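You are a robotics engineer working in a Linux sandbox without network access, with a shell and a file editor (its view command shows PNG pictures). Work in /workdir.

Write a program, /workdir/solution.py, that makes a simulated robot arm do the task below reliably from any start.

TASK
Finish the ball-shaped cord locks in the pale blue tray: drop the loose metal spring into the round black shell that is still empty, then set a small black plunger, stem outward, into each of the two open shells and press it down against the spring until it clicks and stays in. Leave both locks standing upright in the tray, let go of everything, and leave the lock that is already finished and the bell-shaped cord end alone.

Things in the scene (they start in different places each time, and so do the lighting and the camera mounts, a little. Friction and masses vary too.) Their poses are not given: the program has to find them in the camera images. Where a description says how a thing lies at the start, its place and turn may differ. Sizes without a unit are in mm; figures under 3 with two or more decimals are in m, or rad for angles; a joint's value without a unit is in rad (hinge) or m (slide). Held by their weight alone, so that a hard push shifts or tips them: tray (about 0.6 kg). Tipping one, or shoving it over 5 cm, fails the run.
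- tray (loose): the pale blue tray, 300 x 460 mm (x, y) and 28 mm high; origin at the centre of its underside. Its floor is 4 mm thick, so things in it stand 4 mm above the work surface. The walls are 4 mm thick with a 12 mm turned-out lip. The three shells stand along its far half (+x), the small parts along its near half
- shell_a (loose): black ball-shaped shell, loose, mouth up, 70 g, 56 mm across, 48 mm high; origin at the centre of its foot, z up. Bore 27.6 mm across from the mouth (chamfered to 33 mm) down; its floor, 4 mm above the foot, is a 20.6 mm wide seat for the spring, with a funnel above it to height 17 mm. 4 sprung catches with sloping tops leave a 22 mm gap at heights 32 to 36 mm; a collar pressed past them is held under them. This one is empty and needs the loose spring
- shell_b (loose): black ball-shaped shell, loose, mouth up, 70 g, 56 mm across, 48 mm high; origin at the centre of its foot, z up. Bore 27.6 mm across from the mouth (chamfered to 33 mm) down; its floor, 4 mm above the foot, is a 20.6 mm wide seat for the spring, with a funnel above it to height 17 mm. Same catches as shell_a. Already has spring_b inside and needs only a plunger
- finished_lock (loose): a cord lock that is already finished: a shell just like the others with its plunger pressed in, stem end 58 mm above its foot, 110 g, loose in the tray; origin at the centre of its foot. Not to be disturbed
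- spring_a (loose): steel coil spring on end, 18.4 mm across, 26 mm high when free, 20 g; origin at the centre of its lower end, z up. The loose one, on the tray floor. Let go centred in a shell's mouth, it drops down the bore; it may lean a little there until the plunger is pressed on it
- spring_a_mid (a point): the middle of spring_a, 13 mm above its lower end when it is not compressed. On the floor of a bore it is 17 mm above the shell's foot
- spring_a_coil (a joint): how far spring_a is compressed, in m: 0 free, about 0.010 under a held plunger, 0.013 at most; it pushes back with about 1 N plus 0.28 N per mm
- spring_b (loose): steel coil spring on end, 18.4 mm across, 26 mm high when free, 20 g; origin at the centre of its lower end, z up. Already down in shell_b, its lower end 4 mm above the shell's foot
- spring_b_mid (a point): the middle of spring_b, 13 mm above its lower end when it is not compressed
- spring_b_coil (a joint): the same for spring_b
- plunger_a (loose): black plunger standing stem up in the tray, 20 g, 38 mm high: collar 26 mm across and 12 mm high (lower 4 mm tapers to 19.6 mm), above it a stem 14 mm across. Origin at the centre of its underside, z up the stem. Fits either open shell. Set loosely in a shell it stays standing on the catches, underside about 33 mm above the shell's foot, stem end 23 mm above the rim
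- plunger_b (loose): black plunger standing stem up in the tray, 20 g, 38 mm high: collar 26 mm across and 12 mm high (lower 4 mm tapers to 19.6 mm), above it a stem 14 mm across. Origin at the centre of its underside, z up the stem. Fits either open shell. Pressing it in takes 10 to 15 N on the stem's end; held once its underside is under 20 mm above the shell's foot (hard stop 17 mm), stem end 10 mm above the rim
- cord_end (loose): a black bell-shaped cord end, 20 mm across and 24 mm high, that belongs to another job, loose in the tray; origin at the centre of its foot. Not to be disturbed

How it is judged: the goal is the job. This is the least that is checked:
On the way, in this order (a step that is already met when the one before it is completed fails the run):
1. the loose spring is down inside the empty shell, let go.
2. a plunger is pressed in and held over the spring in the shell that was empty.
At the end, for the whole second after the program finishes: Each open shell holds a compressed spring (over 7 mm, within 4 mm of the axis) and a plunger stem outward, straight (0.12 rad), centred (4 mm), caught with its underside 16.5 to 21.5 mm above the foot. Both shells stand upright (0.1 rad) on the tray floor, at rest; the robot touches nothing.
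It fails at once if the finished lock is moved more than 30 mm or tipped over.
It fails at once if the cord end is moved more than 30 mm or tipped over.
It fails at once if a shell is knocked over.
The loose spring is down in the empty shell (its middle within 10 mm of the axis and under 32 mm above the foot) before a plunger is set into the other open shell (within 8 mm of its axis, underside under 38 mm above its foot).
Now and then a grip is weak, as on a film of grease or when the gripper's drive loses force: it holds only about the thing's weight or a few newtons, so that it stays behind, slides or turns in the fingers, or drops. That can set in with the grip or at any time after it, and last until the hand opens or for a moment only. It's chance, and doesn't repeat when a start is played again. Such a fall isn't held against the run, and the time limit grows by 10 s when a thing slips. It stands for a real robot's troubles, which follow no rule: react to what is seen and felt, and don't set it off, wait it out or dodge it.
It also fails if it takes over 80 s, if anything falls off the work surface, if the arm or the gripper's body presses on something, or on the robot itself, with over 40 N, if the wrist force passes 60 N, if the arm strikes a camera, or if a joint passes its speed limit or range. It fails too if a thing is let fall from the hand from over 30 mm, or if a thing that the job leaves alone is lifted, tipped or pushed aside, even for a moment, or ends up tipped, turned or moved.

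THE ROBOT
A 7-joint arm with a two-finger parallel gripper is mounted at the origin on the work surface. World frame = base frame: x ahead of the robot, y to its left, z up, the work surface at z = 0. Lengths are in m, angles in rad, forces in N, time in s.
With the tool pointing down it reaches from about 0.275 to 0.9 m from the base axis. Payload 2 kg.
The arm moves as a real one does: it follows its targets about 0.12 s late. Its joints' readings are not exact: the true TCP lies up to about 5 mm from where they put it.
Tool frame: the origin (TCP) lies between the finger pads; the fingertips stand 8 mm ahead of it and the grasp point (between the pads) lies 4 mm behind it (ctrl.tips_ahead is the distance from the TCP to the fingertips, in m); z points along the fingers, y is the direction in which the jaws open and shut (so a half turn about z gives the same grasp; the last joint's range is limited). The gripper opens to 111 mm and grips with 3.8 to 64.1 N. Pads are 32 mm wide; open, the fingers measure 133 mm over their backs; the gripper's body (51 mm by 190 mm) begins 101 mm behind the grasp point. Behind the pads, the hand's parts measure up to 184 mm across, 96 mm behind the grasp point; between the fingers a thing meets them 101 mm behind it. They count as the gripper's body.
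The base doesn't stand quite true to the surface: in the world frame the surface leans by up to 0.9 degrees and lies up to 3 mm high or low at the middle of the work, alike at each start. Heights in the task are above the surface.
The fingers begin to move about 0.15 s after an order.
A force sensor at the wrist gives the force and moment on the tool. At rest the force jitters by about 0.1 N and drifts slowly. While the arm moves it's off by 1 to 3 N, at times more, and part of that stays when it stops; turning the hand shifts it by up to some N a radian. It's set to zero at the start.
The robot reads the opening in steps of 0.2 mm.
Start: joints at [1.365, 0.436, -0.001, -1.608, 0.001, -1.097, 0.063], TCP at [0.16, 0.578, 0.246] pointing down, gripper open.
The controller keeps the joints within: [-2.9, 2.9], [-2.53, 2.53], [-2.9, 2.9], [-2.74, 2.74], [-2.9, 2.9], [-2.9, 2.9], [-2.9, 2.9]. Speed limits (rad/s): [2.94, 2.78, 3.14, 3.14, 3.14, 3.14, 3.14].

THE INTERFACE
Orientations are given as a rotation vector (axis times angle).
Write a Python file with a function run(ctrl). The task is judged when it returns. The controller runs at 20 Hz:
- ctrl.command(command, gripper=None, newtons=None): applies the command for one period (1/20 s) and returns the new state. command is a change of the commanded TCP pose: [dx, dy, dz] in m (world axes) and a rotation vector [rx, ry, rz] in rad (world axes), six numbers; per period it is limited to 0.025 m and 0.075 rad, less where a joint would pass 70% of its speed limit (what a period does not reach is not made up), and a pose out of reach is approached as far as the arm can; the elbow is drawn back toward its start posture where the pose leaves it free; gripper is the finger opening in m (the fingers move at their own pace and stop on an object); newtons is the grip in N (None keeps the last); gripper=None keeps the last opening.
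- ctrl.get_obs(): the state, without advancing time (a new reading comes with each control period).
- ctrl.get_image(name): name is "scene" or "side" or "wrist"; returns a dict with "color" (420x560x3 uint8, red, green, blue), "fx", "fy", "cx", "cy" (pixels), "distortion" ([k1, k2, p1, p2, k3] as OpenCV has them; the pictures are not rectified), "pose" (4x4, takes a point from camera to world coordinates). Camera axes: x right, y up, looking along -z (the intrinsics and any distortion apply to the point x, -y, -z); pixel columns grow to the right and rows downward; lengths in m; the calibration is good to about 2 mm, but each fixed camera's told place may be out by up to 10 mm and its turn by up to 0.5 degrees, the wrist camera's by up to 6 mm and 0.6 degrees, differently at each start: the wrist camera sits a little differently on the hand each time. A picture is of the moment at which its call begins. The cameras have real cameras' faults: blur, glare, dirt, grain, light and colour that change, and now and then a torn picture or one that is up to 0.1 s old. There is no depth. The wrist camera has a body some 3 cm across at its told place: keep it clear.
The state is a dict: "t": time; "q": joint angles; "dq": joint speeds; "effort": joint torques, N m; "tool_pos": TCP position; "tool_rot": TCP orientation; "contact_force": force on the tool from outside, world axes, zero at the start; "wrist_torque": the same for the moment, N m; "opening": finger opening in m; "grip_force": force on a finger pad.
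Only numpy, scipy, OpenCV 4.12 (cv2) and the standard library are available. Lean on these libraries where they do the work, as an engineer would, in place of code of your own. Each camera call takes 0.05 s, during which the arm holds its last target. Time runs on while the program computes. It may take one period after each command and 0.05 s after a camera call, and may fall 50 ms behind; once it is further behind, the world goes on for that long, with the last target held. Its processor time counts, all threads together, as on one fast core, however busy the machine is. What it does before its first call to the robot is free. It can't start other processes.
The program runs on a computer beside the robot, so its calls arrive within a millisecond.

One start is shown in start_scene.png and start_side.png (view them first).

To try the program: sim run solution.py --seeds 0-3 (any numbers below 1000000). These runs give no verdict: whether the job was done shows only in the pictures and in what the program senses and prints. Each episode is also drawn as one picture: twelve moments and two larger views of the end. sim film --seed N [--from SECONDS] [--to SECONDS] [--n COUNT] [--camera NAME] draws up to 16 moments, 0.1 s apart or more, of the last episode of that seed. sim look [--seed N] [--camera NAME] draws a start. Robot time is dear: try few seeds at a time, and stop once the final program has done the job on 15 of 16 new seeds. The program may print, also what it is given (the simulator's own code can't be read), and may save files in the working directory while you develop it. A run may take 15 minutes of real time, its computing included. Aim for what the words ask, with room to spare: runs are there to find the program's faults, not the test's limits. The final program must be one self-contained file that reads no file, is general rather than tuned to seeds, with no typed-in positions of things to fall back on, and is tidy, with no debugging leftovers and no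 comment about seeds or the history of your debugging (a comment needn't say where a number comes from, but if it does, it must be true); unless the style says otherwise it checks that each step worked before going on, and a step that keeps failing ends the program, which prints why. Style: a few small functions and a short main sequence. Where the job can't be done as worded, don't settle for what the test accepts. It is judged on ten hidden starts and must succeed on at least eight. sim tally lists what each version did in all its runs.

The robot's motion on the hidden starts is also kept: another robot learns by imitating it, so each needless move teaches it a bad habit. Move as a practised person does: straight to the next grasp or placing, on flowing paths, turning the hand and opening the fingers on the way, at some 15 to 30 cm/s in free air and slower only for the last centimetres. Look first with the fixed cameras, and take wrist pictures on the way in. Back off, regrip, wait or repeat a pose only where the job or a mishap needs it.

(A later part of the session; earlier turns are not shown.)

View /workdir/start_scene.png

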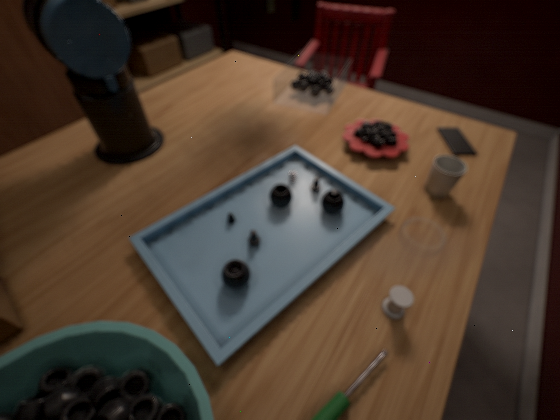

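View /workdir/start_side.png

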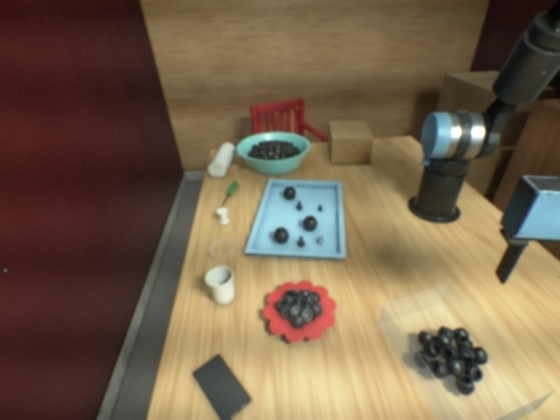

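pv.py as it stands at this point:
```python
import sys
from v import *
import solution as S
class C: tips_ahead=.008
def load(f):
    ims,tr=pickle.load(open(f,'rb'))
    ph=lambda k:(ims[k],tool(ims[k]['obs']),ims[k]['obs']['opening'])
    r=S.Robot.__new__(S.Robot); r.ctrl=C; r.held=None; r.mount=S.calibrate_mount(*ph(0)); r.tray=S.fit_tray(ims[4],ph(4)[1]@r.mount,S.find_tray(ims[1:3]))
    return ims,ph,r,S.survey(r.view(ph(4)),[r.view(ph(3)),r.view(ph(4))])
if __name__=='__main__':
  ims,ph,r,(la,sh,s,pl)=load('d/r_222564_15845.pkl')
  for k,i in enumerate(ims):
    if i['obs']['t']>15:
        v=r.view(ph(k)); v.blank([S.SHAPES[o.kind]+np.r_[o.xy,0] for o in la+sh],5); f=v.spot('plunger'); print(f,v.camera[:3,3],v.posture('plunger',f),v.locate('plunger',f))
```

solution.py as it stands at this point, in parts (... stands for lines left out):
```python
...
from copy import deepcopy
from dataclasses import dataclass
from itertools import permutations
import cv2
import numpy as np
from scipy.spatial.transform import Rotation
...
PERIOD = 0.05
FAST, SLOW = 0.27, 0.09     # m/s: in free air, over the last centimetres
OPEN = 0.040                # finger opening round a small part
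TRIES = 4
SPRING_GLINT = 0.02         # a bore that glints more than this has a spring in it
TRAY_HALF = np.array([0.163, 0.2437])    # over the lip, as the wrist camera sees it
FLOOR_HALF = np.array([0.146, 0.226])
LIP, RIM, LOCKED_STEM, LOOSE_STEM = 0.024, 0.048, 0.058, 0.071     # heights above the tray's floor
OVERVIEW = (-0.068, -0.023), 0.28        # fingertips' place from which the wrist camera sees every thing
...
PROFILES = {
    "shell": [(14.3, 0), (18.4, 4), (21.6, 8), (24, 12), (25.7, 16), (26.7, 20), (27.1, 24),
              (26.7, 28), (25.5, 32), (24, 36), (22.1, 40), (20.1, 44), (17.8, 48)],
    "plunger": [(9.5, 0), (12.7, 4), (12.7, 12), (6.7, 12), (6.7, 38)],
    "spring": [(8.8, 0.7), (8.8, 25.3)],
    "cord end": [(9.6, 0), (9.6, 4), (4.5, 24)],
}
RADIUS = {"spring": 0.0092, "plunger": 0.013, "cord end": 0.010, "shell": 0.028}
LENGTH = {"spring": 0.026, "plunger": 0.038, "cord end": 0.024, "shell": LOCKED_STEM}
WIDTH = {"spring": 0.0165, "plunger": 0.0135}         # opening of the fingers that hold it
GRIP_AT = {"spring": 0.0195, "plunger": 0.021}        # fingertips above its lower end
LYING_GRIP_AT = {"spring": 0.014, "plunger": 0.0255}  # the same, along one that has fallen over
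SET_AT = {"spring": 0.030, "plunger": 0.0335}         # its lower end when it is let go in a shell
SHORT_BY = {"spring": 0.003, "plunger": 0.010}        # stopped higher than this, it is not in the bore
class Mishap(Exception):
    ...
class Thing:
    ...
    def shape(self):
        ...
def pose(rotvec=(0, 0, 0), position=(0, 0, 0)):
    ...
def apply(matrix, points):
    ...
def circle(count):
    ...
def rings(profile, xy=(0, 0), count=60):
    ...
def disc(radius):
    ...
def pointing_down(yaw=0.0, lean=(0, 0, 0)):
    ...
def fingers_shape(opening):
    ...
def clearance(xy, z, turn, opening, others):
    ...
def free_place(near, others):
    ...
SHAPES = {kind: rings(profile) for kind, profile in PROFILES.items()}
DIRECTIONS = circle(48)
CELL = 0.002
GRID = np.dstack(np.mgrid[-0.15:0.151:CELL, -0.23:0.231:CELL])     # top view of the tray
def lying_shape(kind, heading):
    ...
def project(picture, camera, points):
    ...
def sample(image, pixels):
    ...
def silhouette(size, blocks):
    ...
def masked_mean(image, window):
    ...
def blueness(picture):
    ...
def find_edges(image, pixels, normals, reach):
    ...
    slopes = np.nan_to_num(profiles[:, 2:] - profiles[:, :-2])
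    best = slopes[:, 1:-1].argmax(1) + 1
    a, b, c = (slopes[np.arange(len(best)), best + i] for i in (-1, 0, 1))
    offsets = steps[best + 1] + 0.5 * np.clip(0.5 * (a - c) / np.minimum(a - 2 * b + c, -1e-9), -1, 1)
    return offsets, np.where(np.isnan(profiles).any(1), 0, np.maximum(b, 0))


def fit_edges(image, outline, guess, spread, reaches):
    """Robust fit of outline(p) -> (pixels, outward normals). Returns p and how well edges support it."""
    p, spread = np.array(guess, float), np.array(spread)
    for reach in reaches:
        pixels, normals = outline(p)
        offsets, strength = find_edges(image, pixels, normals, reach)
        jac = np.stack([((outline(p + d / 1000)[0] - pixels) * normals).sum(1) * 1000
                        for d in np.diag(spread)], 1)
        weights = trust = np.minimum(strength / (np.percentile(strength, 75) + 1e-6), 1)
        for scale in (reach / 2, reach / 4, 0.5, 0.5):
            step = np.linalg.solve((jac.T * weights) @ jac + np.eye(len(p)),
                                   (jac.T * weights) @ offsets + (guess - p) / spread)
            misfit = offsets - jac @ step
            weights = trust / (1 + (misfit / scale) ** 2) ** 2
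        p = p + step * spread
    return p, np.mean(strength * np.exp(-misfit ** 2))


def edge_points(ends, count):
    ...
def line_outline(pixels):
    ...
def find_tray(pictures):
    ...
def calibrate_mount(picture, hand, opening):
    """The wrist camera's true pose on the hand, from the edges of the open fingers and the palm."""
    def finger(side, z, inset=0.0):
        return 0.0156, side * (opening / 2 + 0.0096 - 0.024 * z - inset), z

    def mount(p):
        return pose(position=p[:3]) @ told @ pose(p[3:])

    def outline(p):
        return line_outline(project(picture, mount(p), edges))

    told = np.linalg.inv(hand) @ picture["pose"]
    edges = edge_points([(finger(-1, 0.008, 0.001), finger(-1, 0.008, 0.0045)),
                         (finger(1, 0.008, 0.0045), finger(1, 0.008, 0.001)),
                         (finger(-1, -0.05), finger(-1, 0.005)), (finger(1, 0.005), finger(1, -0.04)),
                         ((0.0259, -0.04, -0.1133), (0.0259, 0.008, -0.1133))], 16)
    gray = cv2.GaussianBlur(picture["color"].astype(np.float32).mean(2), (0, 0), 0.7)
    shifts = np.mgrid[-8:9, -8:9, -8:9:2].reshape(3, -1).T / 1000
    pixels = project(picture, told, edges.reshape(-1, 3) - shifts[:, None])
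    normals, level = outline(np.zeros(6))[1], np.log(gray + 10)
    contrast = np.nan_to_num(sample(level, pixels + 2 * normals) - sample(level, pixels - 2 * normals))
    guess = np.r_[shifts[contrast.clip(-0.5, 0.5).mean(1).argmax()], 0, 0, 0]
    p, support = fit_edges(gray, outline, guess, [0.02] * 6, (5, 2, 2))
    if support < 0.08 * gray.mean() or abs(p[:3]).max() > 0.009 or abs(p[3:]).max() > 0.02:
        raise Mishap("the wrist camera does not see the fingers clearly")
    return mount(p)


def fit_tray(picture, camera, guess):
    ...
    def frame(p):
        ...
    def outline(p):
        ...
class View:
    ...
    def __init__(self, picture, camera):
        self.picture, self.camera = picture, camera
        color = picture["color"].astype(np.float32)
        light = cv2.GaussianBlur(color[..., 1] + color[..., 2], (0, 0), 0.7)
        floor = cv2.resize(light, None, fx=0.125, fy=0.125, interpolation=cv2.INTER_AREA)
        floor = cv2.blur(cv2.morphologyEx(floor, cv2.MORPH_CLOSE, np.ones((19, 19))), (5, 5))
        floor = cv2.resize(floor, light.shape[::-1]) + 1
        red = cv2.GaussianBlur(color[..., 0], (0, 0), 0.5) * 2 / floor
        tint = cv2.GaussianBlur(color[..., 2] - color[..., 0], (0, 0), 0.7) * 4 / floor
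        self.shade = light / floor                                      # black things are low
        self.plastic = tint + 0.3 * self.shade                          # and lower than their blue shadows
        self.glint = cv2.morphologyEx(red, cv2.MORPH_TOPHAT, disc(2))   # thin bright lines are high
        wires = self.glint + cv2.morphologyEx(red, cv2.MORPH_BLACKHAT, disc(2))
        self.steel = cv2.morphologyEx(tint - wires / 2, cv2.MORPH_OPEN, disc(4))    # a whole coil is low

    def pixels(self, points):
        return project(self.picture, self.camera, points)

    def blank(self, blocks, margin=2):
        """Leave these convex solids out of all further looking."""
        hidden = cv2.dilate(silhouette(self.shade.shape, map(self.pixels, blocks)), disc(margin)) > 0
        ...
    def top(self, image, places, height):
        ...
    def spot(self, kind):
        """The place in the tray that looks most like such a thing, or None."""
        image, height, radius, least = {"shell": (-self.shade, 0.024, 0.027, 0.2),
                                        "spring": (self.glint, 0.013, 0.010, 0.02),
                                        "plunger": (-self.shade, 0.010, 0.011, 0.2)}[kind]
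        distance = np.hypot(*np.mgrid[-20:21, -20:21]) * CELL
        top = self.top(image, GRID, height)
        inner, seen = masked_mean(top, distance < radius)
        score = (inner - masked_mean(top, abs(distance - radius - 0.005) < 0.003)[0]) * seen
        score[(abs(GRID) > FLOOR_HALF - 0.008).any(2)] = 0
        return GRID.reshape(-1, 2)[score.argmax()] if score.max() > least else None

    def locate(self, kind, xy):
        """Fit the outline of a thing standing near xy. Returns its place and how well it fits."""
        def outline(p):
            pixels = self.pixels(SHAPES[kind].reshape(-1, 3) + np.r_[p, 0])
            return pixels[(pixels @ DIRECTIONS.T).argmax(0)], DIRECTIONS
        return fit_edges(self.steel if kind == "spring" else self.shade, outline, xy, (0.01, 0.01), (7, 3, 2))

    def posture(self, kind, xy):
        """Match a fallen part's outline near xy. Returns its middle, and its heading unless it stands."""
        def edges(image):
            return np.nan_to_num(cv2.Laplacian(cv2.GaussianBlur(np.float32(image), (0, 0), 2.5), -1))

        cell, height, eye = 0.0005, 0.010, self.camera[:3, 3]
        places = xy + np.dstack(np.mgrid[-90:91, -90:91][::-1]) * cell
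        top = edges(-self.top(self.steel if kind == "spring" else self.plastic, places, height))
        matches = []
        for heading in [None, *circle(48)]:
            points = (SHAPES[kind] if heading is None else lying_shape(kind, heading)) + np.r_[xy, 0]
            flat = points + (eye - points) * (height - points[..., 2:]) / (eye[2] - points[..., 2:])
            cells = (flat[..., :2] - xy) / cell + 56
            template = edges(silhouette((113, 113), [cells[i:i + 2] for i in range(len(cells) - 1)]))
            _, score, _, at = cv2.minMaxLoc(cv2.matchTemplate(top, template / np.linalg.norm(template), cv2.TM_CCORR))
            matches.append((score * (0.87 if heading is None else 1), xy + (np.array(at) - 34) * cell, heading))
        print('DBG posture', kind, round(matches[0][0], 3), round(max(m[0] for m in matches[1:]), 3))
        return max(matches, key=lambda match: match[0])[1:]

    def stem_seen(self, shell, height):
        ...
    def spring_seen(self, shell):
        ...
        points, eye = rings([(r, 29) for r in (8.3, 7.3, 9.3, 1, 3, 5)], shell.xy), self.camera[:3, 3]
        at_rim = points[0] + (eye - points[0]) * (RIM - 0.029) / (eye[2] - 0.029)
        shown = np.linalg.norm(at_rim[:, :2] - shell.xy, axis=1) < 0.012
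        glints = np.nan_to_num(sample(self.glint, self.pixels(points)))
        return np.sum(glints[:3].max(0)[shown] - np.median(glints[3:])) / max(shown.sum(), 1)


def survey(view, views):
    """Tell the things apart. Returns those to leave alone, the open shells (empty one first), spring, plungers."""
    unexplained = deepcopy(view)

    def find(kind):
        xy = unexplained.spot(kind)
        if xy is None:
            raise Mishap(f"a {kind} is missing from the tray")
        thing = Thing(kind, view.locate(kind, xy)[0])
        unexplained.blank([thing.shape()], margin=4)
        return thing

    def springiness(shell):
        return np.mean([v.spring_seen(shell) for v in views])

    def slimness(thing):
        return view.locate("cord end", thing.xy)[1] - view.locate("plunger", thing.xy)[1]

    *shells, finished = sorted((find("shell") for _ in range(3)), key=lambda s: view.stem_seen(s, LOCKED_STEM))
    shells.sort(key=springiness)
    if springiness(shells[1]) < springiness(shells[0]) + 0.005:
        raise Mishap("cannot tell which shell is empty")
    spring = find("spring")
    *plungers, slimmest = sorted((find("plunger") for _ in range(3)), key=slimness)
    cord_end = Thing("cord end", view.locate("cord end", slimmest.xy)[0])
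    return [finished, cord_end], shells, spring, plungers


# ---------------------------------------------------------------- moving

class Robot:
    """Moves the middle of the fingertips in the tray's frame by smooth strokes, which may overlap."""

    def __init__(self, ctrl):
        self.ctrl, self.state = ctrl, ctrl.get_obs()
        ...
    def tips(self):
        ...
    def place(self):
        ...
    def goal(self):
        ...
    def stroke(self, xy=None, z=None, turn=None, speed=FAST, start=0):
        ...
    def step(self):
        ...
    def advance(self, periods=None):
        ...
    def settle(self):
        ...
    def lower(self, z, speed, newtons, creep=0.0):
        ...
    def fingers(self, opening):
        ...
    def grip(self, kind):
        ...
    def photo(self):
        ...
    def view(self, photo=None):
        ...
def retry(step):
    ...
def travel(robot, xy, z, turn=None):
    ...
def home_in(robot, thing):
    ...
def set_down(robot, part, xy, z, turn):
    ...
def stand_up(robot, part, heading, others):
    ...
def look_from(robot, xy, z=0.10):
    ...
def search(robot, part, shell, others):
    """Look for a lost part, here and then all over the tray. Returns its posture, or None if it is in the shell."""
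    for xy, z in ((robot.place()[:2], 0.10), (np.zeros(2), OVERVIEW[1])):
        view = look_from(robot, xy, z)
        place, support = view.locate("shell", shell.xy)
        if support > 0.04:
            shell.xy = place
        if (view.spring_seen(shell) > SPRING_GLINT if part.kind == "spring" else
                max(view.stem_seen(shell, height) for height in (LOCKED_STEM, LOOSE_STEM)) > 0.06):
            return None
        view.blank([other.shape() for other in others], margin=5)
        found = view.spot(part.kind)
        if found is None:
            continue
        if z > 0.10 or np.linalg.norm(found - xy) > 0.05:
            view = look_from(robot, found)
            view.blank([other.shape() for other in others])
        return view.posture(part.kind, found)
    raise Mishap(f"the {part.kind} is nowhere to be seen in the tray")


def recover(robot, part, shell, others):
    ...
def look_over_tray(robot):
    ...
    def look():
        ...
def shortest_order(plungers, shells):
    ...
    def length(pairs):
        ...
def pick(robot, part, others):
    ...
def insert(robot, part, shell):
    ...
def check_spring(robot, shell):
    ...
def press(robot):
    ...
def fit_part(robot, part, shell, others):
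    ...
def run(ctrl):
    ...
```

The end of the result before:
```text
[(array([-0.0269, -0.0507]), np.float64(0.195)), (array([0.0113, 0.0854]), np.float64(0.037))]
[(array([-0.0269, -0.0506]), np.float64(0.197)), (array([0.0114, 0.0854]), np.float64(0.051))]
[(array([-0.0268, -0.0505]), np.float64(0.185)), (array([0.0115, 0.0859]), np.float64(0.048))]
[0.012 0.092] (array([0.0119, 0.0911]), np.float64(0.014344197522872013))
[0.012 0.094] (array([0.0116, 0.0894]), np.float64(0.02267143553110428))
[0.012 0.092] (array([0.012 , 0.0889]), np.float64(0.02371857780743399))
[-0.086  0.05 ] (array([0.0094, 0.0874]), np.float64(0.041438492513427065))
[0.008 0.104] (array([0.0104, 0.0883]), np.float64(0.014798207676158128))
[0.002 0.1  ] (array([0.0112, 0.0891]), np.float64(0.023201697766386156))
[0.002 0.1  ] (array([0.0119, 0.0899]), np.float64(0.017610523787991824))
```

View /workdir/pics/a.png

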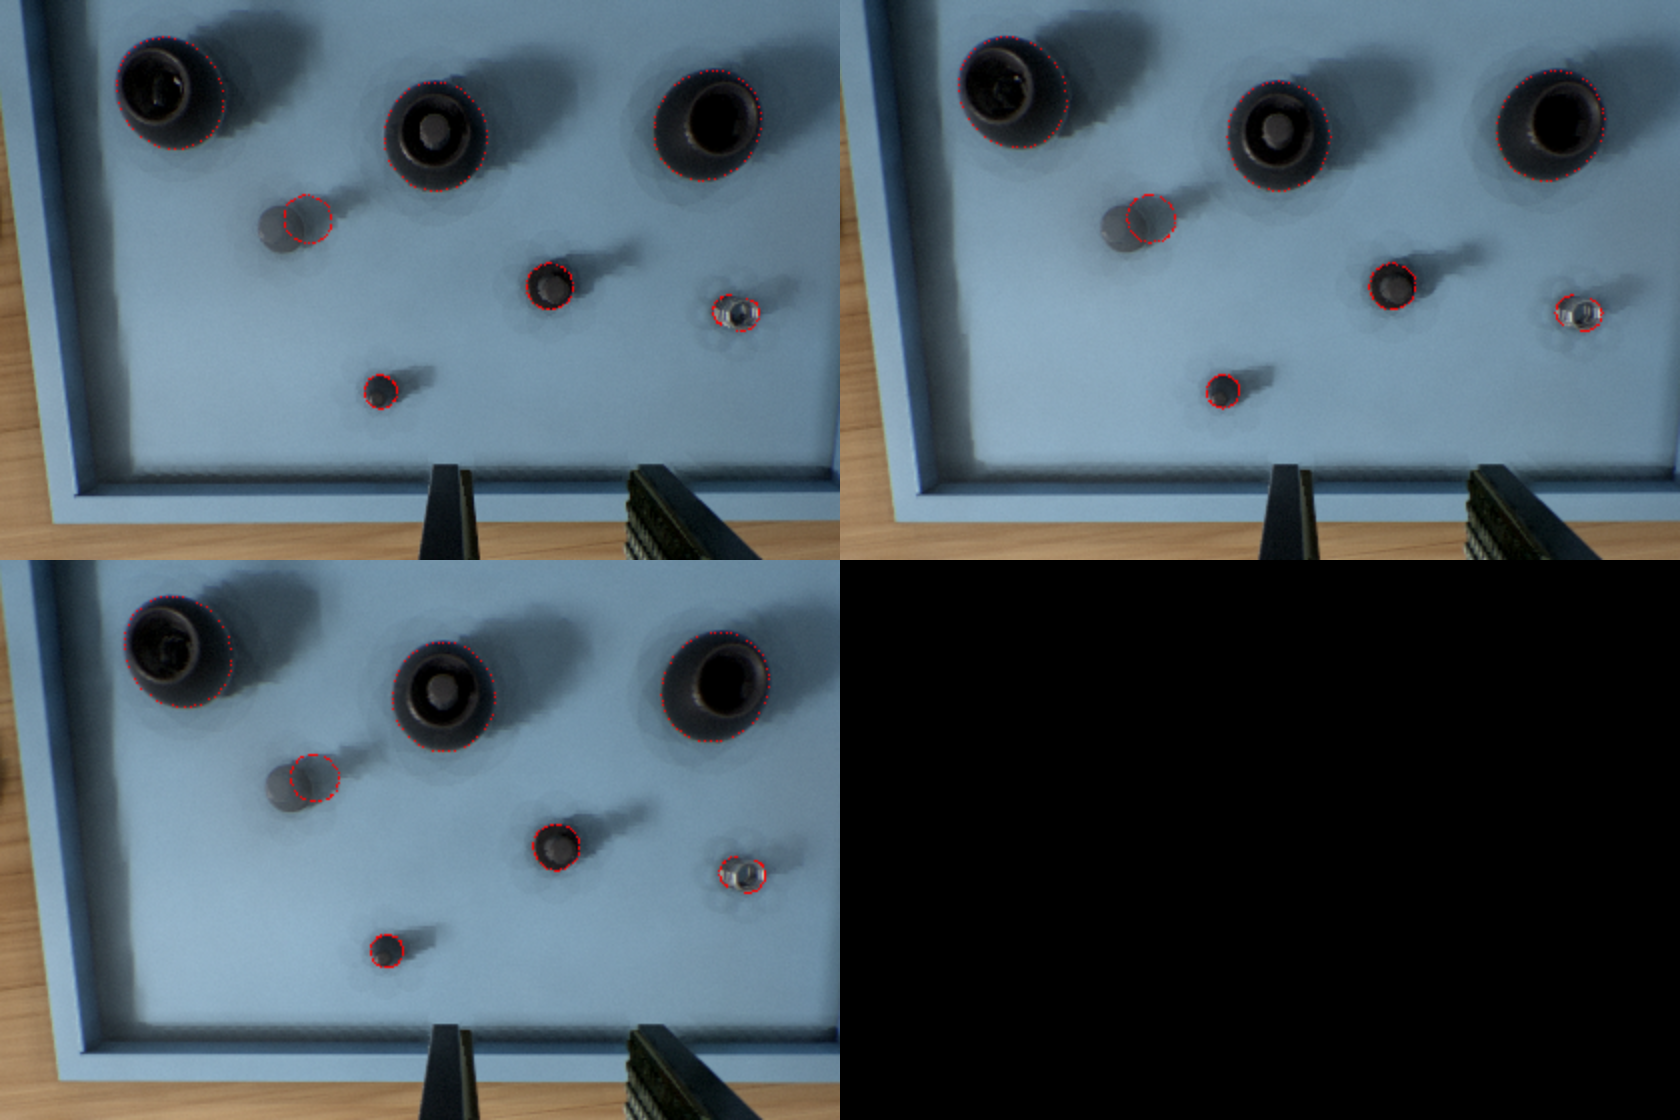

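```bash
cd /workdir; mv d/r_* old/; python3 - <<'E'
s=open('solution.py').read()
def rep(a,b):
    global s
    assert s.count(a)==1,a
    s=s.replace(a,b)
rep('''        return fit_edges(self.steel if kind == "spring" else self.shade, outline, xy, (0.01, 0.01), (7, 3, 2))
''','''
        image, pixels = self.map_for(kind), outline(xy)[0]
        shifts = np.mgrid[-12:13, -12:13].reshape(2, -1).T / 1000
        moves = self.pixels(np.c_[xy + shifts, np.full(len(shifts), 0.015)]) - self.pixels(np.r_[xy, 0.015])
        guess = xy + shifts[best_outline(image, pixels + moves[:, None], DIRECTIONS)]
        return fit_edges(image, outline, guess, (0.01, 0.01), (3, 2))
''')
rep('''def fit_edges(''','''def best_outline(image, outlines, normals):
    """Which of many outlines runs most completely along a dark-to-light edge."""
    steps = np.nan_to_num(sample(image, outlines + 1.5 * normals) - sample(image, outlines - 1.5 * normals))
    return np.mean(np.sign(steps) * np.sqrt(abs(steps)), 1).argmax()


def fit_edges(''')
rep('''    normals, level = outline(np.zeros(6))[1], np.log(gray + 10)
    contrast = np.nan_to_num(sample(level, pixels + 2 * normals) - sample(level, pixels - 2 * normals))
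    guess = np.r_[shifts[contrast.clip(-0.5, 0.5).mean(1).argmax()], 0, 0, 0]
''','''    guess = np.r_[shifts[best_outline(gray, pixels, outline(np.zeros(6))[1])], 0, 0, 0]
''')
rep('''    def pixels(self, points):''','''    def map_for(self, kind):
        return {"spring": self.steel, "shell": self.shade}.get(kind, self.plastic)

    def pixels(self, points):''')
rep('''self.steel if kind == "spring" else self.plastic, places, height''','''self.map_for(kind), places, height''')
rep('"plunger": (-self.shade, 0.010, 0.011, 0.2)','"plunger": (-self.plastic, 0.010, 0.011, 0.15)')
rep("self.plastic = tint + 0.3 * self.shade  ","self.plastic = (tint + KK * self.shade) / (0.7 + KK)  ")
rep("TRIES = 4\n","TRIES = 4\nKK = 0.6\n")
open('solution.py','w').write(s)
E
cat > ev3.py <<'E'
from pv import *
from copy import deepcopy
d=np.hypot(*np.mgrid[-20:21,-20:21])*S.CELL
def sc(v):
  top=v.top(-v.plastic,S.GRID,.01); a,s=S.masked_mean(top,d<.011); m=(a-S.masked_mean(top,abs(d-.016)<.003)[0])*s; m[(abs(S.GRID)>S.FLOOR_HALF-.008).any(2)]=0; return m
seen=set();rows={k:[] for k in (.2,.6,1.5)}
for f in sorted(glob.glob('old/r_*')):
  S.KK=.6
  ims,ph,r,(la,sh,s,pl)=load(f); key=tuple(r.tray[:2,3].round(2))
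  if key in seen: continue
  seen.add(key); out=f[-9:-4]
  for S.KK in rows:
    v=r.view(ph(4)); u=deepcopy(v); u.blank([t.shape() for t in sh+[la[0],s]],4); m=sc(u)
    pk=min(m[np.linalg.norm(S.GRID-t.xy,axis=2)<.01].max() for t in pl+[la[1]]); u.blank([t.shape() for t in pl+[la[1]]],4)
    sl=[v.locate('cord end',t.xy)[1]-v.locate('plunger',t.xy)[1] for t in [la[1]]+pl]
    row=[pk,sc(u).max(),sl[0]-max(sl[1:]),min(v.locate('plunger',t.xy)[1] for t in pl)]; rows[S.KK].append(row); out+=' '+str(np.round(row,2))
  print(out)
for k,v in rows.items(): print(k,np.min(v,0).round(2),np.max(v,0).round(2))
E
python3 ev3.py
```

```text
18631 [0.46 0.2  0.23 0.24] [0.47 0.21 0.24 0.22] [0.48 0.23 0.24 0.2 ]
18632 [0.54 0.35 0.2  0.17] [0.54 0.35 0.21 0.17] [0.54 0.35 0.21 0.17]
21586 [0.51 0.22 0.25 0.21] [0.53 0.21 0.24 0.19] [0.49 0.22 0.23 0.17]
21585 [0.51 0.22 0.26 0.18] [0.5  0.21 0.24 0.16] [0.5  0.2  0.22 0.15]
21590 [0.69 0.31 0.28 0.25] [0.62 0.28 0.26 0.23] [0.55 0.25 0.23 0.21]
27835 [0.49 0.2  0.17 0.18] [0.49 0.21 0.17 0.16] [0.46 0.22 0.17 0.15]
27846 [0.51 0.22 0.2  0.21] [0.51 0.23 0.21 0.21] [0.47 0.24 0.23 0.2 ]
27779 [0.46 0.22 0.2  0.17] [0.42 0.22 0.2  0.15] [0.38 0.21 0.2  0.14]
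27938 [0.45 0.39 0.21 0.22] [0.45 0.38 0.2  0.21] [0.45 0.37 0.2  0.2 ]
_6998 [0.59 0.32 0.31 0.22] [0.55 0.3  0.28 0.2 ] [0.51 0.28 0.27 0.18]
_6995 [0.51 0.29 0.17 0.17] [0.53 0.29 0.19 0.16] [0.53 0.29 0.2  0.16]
_7000 [0.45 0.31 0.24 0.16] [0.42 0.3  0.24 0.15] [0.39 0.29 0.25 0.15]
_6996 [0.48 0.33 0.16 0.18] [0.49 0.33 0.17 0.18] [0.51 0.32 0.18 0.18]
15845 [0.34 0.16 0.13 0.13] [0.38 0.17 0.16 0.14] [0.42 0.2  0.16 0.14]
18440 [0.42 0.29 0.22 0.23] [0.42 0.29 0.21 0.2 ] [0.42 0.28 0.2  0.19]
18441 [0.45 0.24 0.26 0.15] [0.43 0.24 0.24 0.14] [0.42 0.24 0.23 0.13]
22870 [0.54 0.23 0.18 0.19] [0.53 0.24 0.18 0.17] [0.53 0.25 0.17 0.16]
22871 [0.55 0.29 0.29 0.22] [0.57 0.28 0.28 0.21] [0.55 0.28 0.26 0.19]
29006 [0.5  0.23 0.25 0.21] [0.52 0.23 0.25 0.2 ] [0.5  0.24 0.27 0.18]
29005 [0.58 0.38 0.26 0.2 ] [0.56 0.36 0.27 0.18] [0.54 0.34 0.25 0.17]
_2409 [0.39 0.25 0.2  0.22] [0.44 0.27 0.22 0.2 ] [0.43 0.3  0.23 0.18]
_2410 [0.4  0.28 0.16 0.14] [0.37 0.27 0.16 0.12] [0.34 0.26 0.16 0.11]
_8777 [0.3  0.25 0.17 0.11] [0.29 0.25 0.16 0.1 ] [0.27 0.24 0.15 0.09]
0.2 [0.3  0.16 0.13 0.11] [0.69 0.39 0.31 0.25]
0.6 [0.29 0.17 0.16 0.1 ] [0.62 0.38 0.28 0.23]
1.5 [0.27 0.2  0.15 0.09] [0.55 0.37 0.27 0.21]
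```

```bash
cd /workdir; cat > ev4.py <<'E'
exec(open('ev3.py').read().split('seen=set')[0])
o=[]
for n in ('27938','29005','18632','8777','6996','7000'):
  ims,ph,r,(la,sh,s,pl)=load(glob.glob('old/r_*%s.pkl'%n)[0]); v=r.view(ph(4)); u=deepcopy(v); u.blank([t.shape() for t in sh+[la[0],s]],4)
  o+=[cv2.resize(np.clip(x[::-1,::-1],0,255).astype(np.uint8),None,fx=2,fy=2) for x in (np.nan_to_num(u.top(u.plastic,S.GRID,.01))*200,sc(u)*500)]
save('a',grid(o,4))
E
python3 ev4.py
```

View /workdir/pics/a.png

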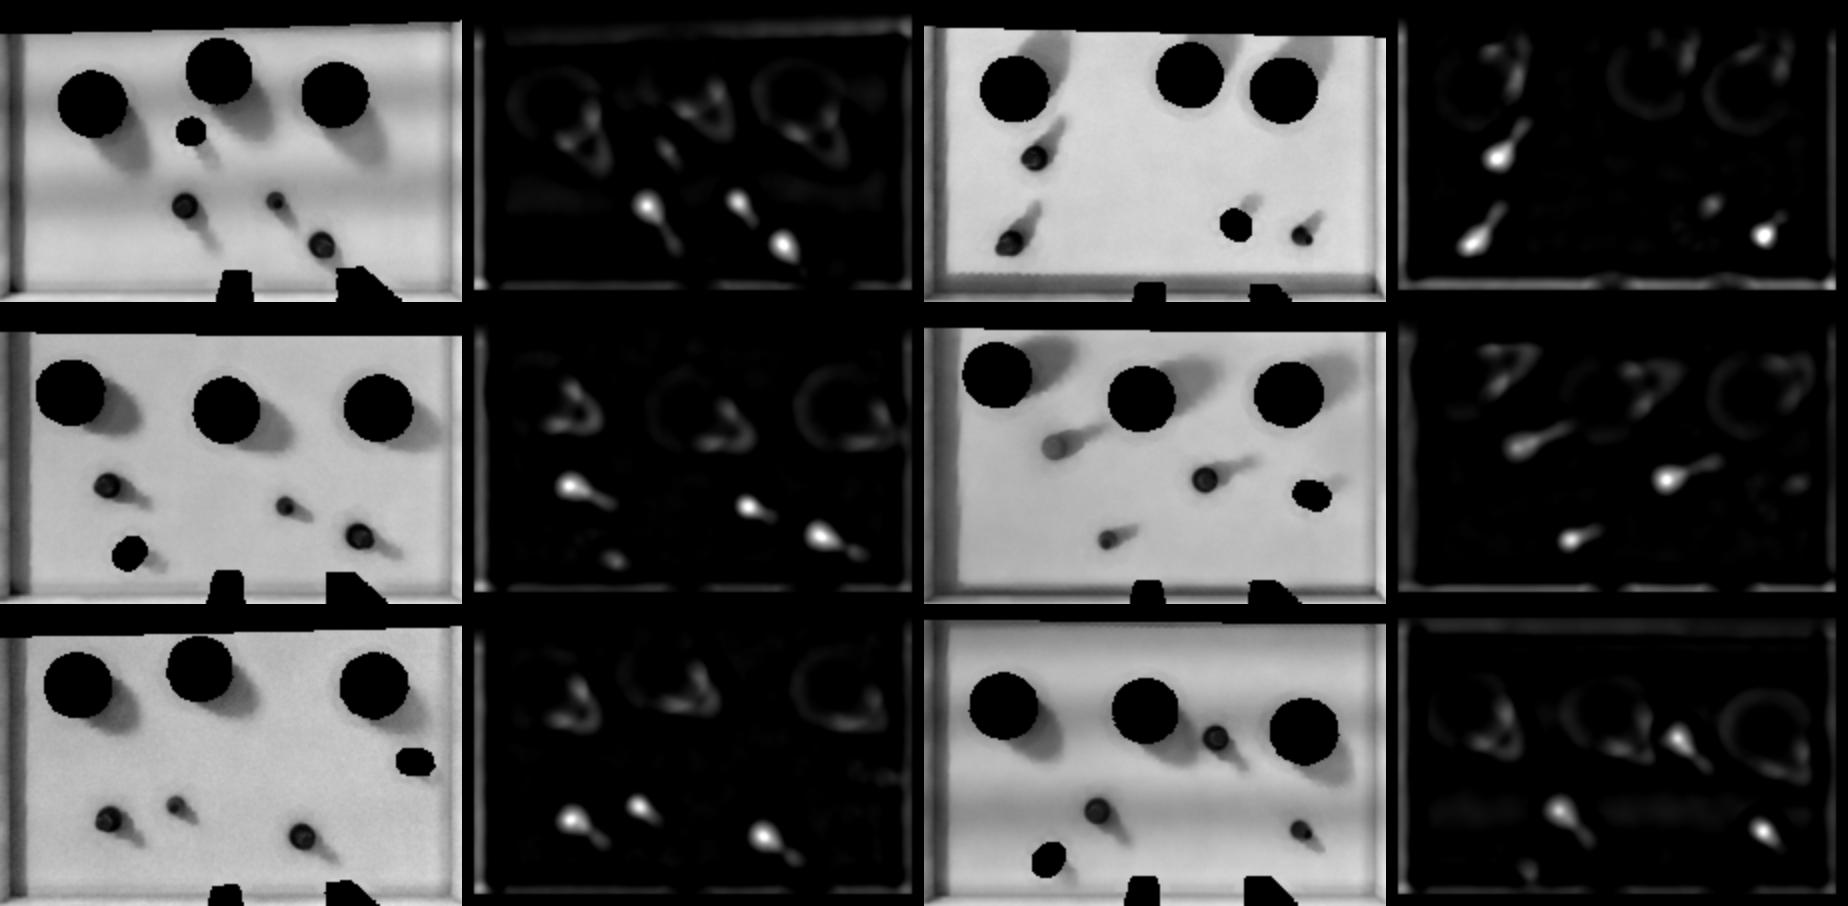

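```bash
cd /workdir; python3 - <<'E'
s=open('solution.py').read()
def rep(a,b):
    global s
    assert s.count(a)==1,a
    s=s.replace(a,b)
i=s.index("    def spot("); j=s.index("    def locate(")
s=s[:i]+'''    def spots(self, kind, count):
        """Up to this many places where a round patch stands out as such a thing would, the clearest first."""
        image, height, radius, least = {"shell": (-self.shade, 0.024, 0.027, 0.2),
                                        "spring": (self.glint, 0.013, 0.010, 0.02),
                                        "plunger": (-self.plastic, 0.010, 0.011, 0.12)}[kind]
        top = self.top(image, GRID, height)
        top[(abs(GRID) > FLOOR_HALF - 0.006).any(2)] = np.nan
        distance = np.hypot(*np.mgrid[-20:21, -20:21]) * CELL
        inner, seen = masked_mean(top, distance < radius)
        score = (inner - masked_mean(top, abs(distance - radius - 0.005) < 0.003)[0]) * seen
        places = []
        while len(places) < count and score.max() > least:
            places.append(GRID.reshape(-1, 2)[score.argmax()])
            score[np.linalg.norm(GRID - places[-1], axis=2) < radius + 0.022] = 0
        return places

'''+s[j:]
i=s.index("def survey("); j=s.index("# ---------------------------------------------------------------- moving")
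s=s[:i]+'''def survey(view, views):
    """Tell the things apart. Returns those to leave alone, the open shells (empty one first), spring, plungers."""
    def find(kinds, count, spare=0):
        """Of the spots not yet explained, those that fit the outline of one of these kinds best."""
        fits = [max(((*view.locate(kind, xy), kind) for kind in kinds), key=lambda fit: fit[1])
                for xy in unexplained.spots(kinds[0], count + spare)]
        if len(fits) < count:
            raise Mishap(f"a {kinds[0]} is missing from the tray")
        things = [Thing(kind, xy) for xy, _, kind in sorted(fits, key=lambda fit: -fit[1])[:count]]
        unexplained.blank([thing.shape() for thing in things], margin=4)
        return things

    def springiness(shell):
        return np.mean([v.spring_seen(shell) for v in views])

    unexplained = deepcopy(view)
    *shells, finished = sorted(find(["shell"], 3), key=lambda shell: view.stem_seen(shell, LOCKED_STEM))
    shells.sort(key=springiness)
    if springiness(shells[1]) < springiness(shells[0]) + 0.005:
        raise Mishap("cannot tell which shell is empty")
    spring, = find(["spring"], 1)
    cord_end, *plungers = small = sorted(find(["plunger", "cord end"], 3, spare=2), key=lambda thing: thing.kind)
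    if [thing.kind for thing in small] != ["cord end", "plunger", "plunger"]:
        raise Mishap("cannot tell the plungers from the cord end")
    return [finished, cord_end], shells, spring, plungers


'''+s[j:]
rep('''        found = view.spot(part.kind)
        if found is None:
            continue
        if z > 0.10 or np.linalg.norm(found - xy) > 0.05:
            view = look_from(robot, found)
            view.blank([other.shape() for other in others])
        return view.posture(part.kind, found)
''','''        for spot in view.spots(part.kind, 1):
            if z > 0.10 or np.linalg.norm(spot - xy) > 0.05:
                view = look_from(robot, spot)
                view.blank([other.shape() for other in others])
            match, *posture = view.posture(part.kind, spot)
            if match > 0.17:
                return posture
''')
rep("        return max(matches, key=lambda match: match[0])[1:]","        return max(matches, key=lambda match: match[0])")
rep("Returns its middle, and its heading unless it stands.","Returns the match, its middle, its heading if it lies.")
rep("(tint + KK * self.shade) / (0.7 + KK)  ","0.8 * tint + 0.4 * self.shade")
rep("KK = 0.6\n","")
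open('solution.py','w').write(s)
E
cat > ev3.py <<'E'
from pv import *
from copy import deepcopy
import time
seen=set(); P=[]
for f in sorted(glob.glob('old/r_*')):
  t=time.time(); ims,ph,r,(la,sh,s,pl)=load(f); key=tuple(r.tray[:2,3].round(2))
  if key in seen: continue
  seen.add(key); P.append((f[-9:-4],ims[0],ims[1:3],ims[3:5]))
for f in sorted(glob.glob('d/p2_*')):
  l=pickle.load(open(f,'rb'))[0]; P.append((f[-9:-4],l[2],l[:2],l[6:10]))
for n,i0,fx,ov in P:
  ph=lambda i:(i,tool(i['obs']),i['obs']['opening'])
  r.mount=S.calibrate_mount(*ph(i0)); r.tray=S.fit_tray(ov[-1],ph(ov[-1])[1]@r.mount,S.find_tray(fx)); vs=[r.view(ph(i)) for i in ov]
  for v in vs[-2:]:
   try:
    t=time.time(); la,sh,s,pl=S.survey(v,vs); t=time.time()-t
    u=deepcopy(v); u.blank([t.shape() for t in sh+[la[0],s]],4)
    print(n,'%.3f'%t,np.round([[v.locate(k,x)[1] for k in('plunger','cord end')] for x in u.spots('plunger',5)],2).tolist(),round(v.locate('spring',s.xy)[1],2))
   except S.Mishap as e: print(n,e)
E
python3 ev3.py
```

```text
18631 0.073 [[0.2, 0.07], [0.19, 0.07], [0.05, 0.12], [0.02, 0.02], [0.02, 0.01]] 0.12
18631 0.073 [[0.24, 0.05], [0.21, 0.07], [0.06, 0.14], [0.06, 0.06], [0.02, 0.02]] 0.15
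18632 0.070 [[0.18, 0.07], [0.14, 0.07], [0.06, 0.15], [0.07, 0.07], [0.02, 0.03]] 0.14
18632 0.073 [[0.21, 0.08], [0.17, 0.08], [0.06, 0.17], [0.07, 0.08], [0.03, 0.04]] 0.19
21586 0.071 [[0.22, 0.08], [0.18, 0.07], [0.07, 0.15], [0.03, 0.04], [0.03, 0.01]] 0.15
21586 0.072 [[0.24, 0.07], [0.19, 0.06], [0.05, 0.16], [0.02, 0.02], [0.01, 0.04]] 0.19
21585 0.072 [[0.2, 0.05], [0.06, 0.21], [0.15, 0.08], [0.03, 0.03], [0.04, 0.03]] 0.22
21585 0.072 [[0.23, 0.09], [0.07, 0.22], [0.16, 0.08], [0.02, 0.02], [0.04, 0.04]] 0.21
21590 0.074 [[0.22, 0.08], [0.07, 0.17], [0.18, 0.08], [0.01, 0.03], [0.02, 0.04]] 0.16
21590 0.073 [[0.07, 0.19], [0.25, 0.09], [0.22, 0.09], [0.02, 0.03], [0.02, 0.04]] 0.2
27835 0.074 [[0.05, 0.14], [0.19, 0.08], [0.14, 0.07], [0.02, 0.03], [0.01, 0.03]] 0.18
27835 0.072 [[0.06, 0.15], [0.2, 0.08], [0.16, 0.08], [0.03, 0.03], [0.01, 0.03]] 0.21
27846 0.073 [[0.17, 0.08], [0.04, 0.13], [0.16, 0.08], [0.02, 0.03], [0.02, 0.02]] 0.17
27846 0.073 [[0.21, 0.07], [0.07, 0.16], [0.2, 0.08], [0.03, 0.02], [0.02, 0.02]] 0.21
27779 0.073 [[0.03, 0.12], [0.13, 0.06], [0.14, 0.05], [0.07, 0.07], [0.01, 0.02]] 0.17
27779 0.070 [[0.05, 0.14], [0.16, 0.06], [0.15, 0.05], [0.07, 0.07], [0.03, 0.03]] 0.17
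27938 0.075 [[0.18, 0.06], [0.17, 0.06], [0.05, 0.11], [0.05, 0.05], [0.02, 0.03]] 0.13
27938 0.070 [[0.21, 0.08], [0.21, 0.07], [0.06, 0.12], [0.05, 0.04], [0.03, 0.04]] 0.19
_6998 0.072 [[0.26, 0.04], [0.07, 0.24], [0.21, 0.1], [0.06, 0.07], [0.03, 0.03]] 0.19
_6998 0.070 [[0.24, 0.04], [0.08, 0.23], [0.2, 0.06], [0.06, 0.09], [0.03, 0.04]] 0.18
_6995 0.068 [[0.2, 0.08], [0.15, 0.07], [0.05, 0.16], [0.06, 0.05], [0.03, 0.03]] 0.25
_6995 0.067 [[0.19, 0.07], [0.15, 0.08], [0.06, 0.16], [0.06, 0.04], [0.02, 0.03]] 0.21
_7000 0.068 [[0.07, 0.21], [0.18, 0.08], [0.18, 0.06], [0.06, 0.09], [0.03, 0.03]] 0.17
_7000 0.068 [[0.05, 0.18], [0.16, 0.06], [0.15, 0.06], [0.05, 0.07], [0.02, 0.01]] 0.18
_6996 0.067 [[0.2, 0.08], [0.17, 0.07], [0.05, 0.13], [0.06, 0.06], [0.03, 0.05]] 0.17
_6996 0.068 [[0.21, 0.08], [0.17, 0.09], [0.05, 0.13], [0.05, 0.06], [0.02, 0.04]] 0.15
15845 0.068 [[0.16, 0.07], [0.15, 0.08], [0.03, 0.11], [0.03, 0.02], [0.05, 0.08]] 0.26
15845 0.067 [[0.17, 0.06], [0.03, 0.11], [0.13, 0.06], [0.05, 0.07], [0.02, 0.02]] 0.21
18440 0.068 [[0.21, 0.07], [0.2, 0.05], [0.04, 0.12], [0.02, 0.02], [0.01, 0.02]] 0.14
18440 0.068 [[0.22, 0.07], [0.2, 0.07], [0.04, 0.12], [0.01, 0.03], [0.03, 0.03]] 0.13
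18441 0.068 [[0.06, 0.21], [0.17, 0.06], [0.13, 0.04], [0.03, 0.03], [0.07, 0.07]] 0.21
18441 0.069 [[0.07, 0.23], [0.2, 0.08], [0.14, 0.06], [0.03, 0.03], [0.06, 0.07]] 0.22
22870 0.070 [[0.26, 0.08], [0.18, 0.08], [0.05, 0.16], [0.02, 0.03], [0.02, 0.02]] 0.2
22870 0.070 [[0.25, 0.08], [0.17, 0.08], [0.07, 0.15], [0.02, 0.03], [0.03, 0.02]] 0.2
22871 0.071 [[0.06, 0.22], [0.2, 0.06], [0.22, 0.09], [0.07, 0.09], [0.03, 0.02]] 0.16
22871 0.071 [[0.2, 0.08], [0.21, 0.07], [0.06, 0.21], [0.08, 0.08], [0.02, 0.02]] 0.14
29006 0.072 [[0.23, 0.08], [0.19, 0.07], [0.07, 0.19], [0.05, 0.07], [0.02, 0.02]] 0.1
29006 0.071 [[0.22, 0.07], [0.19, 0.08], [0.06, 0.18], [0.03, 0.03], [0.05, 0.06]] 0.09
29005 0.071 [[0.08, 0.24], [0.22, 0.1], [0.18, 0.09], [0.05, 0.07], [0.03, 0.04]] 0.22
29005 0.069 [[0.1, 0.25], [0.2, 0.09], [0.18, 0.09], [0.05, 0.05], [0.02, 0.03]] 0.23
_2409 0.068 [[0.2, 0.07], [0.19, 0.08], [0.04, 0.13], [0.03, 0.04], [0.05, 0.06]] 0.18
_2409 0.070 [[0.21, 0.07], [0.19, 0.07], [0.03, 0.12], [0.05, 0.06], [0.03, 0.04]] 0.17
_2410 0.068 [[0.21, 0.07], [0.05, 0.14], [0.14, 0.03], [0.05, 0.09], [0.03, 0.04]] 0.2
_2410 0.070 [[0.19, 0.07], [0.05, 0.14], [0.12, 0.05], [0.06, 0.07], [0.04, 0.03]] 0.18
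_8777 0.071 [[0.23, 0.06], [0.06, 0.16], [0.1, 0.03], [0.01, 0.02], [0.02, 0.02]] 0.19
_8777 0.069 [[0.22, 0.07], [0.06, 0.14], [0.1, 0.03], [0.02, 0.02], [0.02, 0.02]] 0.22
10041 0.071 [[0.23, 0.06], [0.06, 0.17], [0.18, 0.08], [0.02, 0.02], [0.01, 0.01]] 0.2
10041 0.072 [[0.24, 0.08], [0.07, 0.19], [0.19, 0.06], [0.05, 0.04], [0.03, 0.03]] 0.16
10044 0.078 [[0.17, 0.06], [0.05, 0.15], [0.15, 0.06], [0.07, 0.08], [0.04, 0.03]] 0.11
10044 0.076 [[0.16, 0.05], [0.06, 0.14], [0.14, 0.05], [0.06, 0.07], [0.03, 0.03]] 0.12
10047 0.074 [[0.06, 0.17], [0.16, 0.08], [0.21, 0.07], [0.03, 0.03], [0.07, 0.09]] 0.2
10047 0.073 [[0.05, 0.17], [0.15, 0.08], [0.2, 0.08], [0.03, 0.02], [0.07, 0.07]] 0.2
10050 0.071 [[0.07, 0.18], [0.14, 0.09], [0.18, 0.08], [0.1, 0.08], [0.06, 0.09]] 0.21
10050 0.073 [[0.09, 0.19], [0.19, 0.09], [0.14, 0.08], [0.09, 0.1], [0.07, 0.09]] 0.22
_6411 0.075 [[0.23, 0.08], [0.18, 0.09], [0.06, 0.16], [0.03, 0.03], [0.02, 0.02]] 0.16
_6411 0.072 [[0.22, 0.09], [0.05, 0.16], [0.16, 0.06], [0.02, 0.02], [0.02, 0.03]] 0.15
_6413 0.079 [[0.22, 0.08], [0.07, 0.18], [0.16, 0.07], [0.06, 0.08], [0.04, 0.03]] 0.2
_6413 0.076 [[0.22, 0.07], [0.07, 0.18], [0.17, 0.08], [0.07, 0.08], [0.04, 0.04]] 0.2
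_6415 0.074 [[0.24, 0.08], [0.09, 0.21], [0.21, 0.09], [0.05, 0.06], [0.02, 0.03]] 0.22
_6415 0.073 [[0.24, 0.05], [0.08, 0.2], [0.21, 0.09], [0.05, 0.06], [0.01, 0.03]] 0.18
_6416 0.073 [[0.09, 0.23], [0.21, 0.08], [0.15, 0.08], [0.02, 0.03], [0.04, 0.03]] 0.22
_6416 0.075 [[0.09, 0.22], [0.22, 0.06], [0.15, 0.08], [0.04, 0.04], [0.01, 0.02]] 0.21
```

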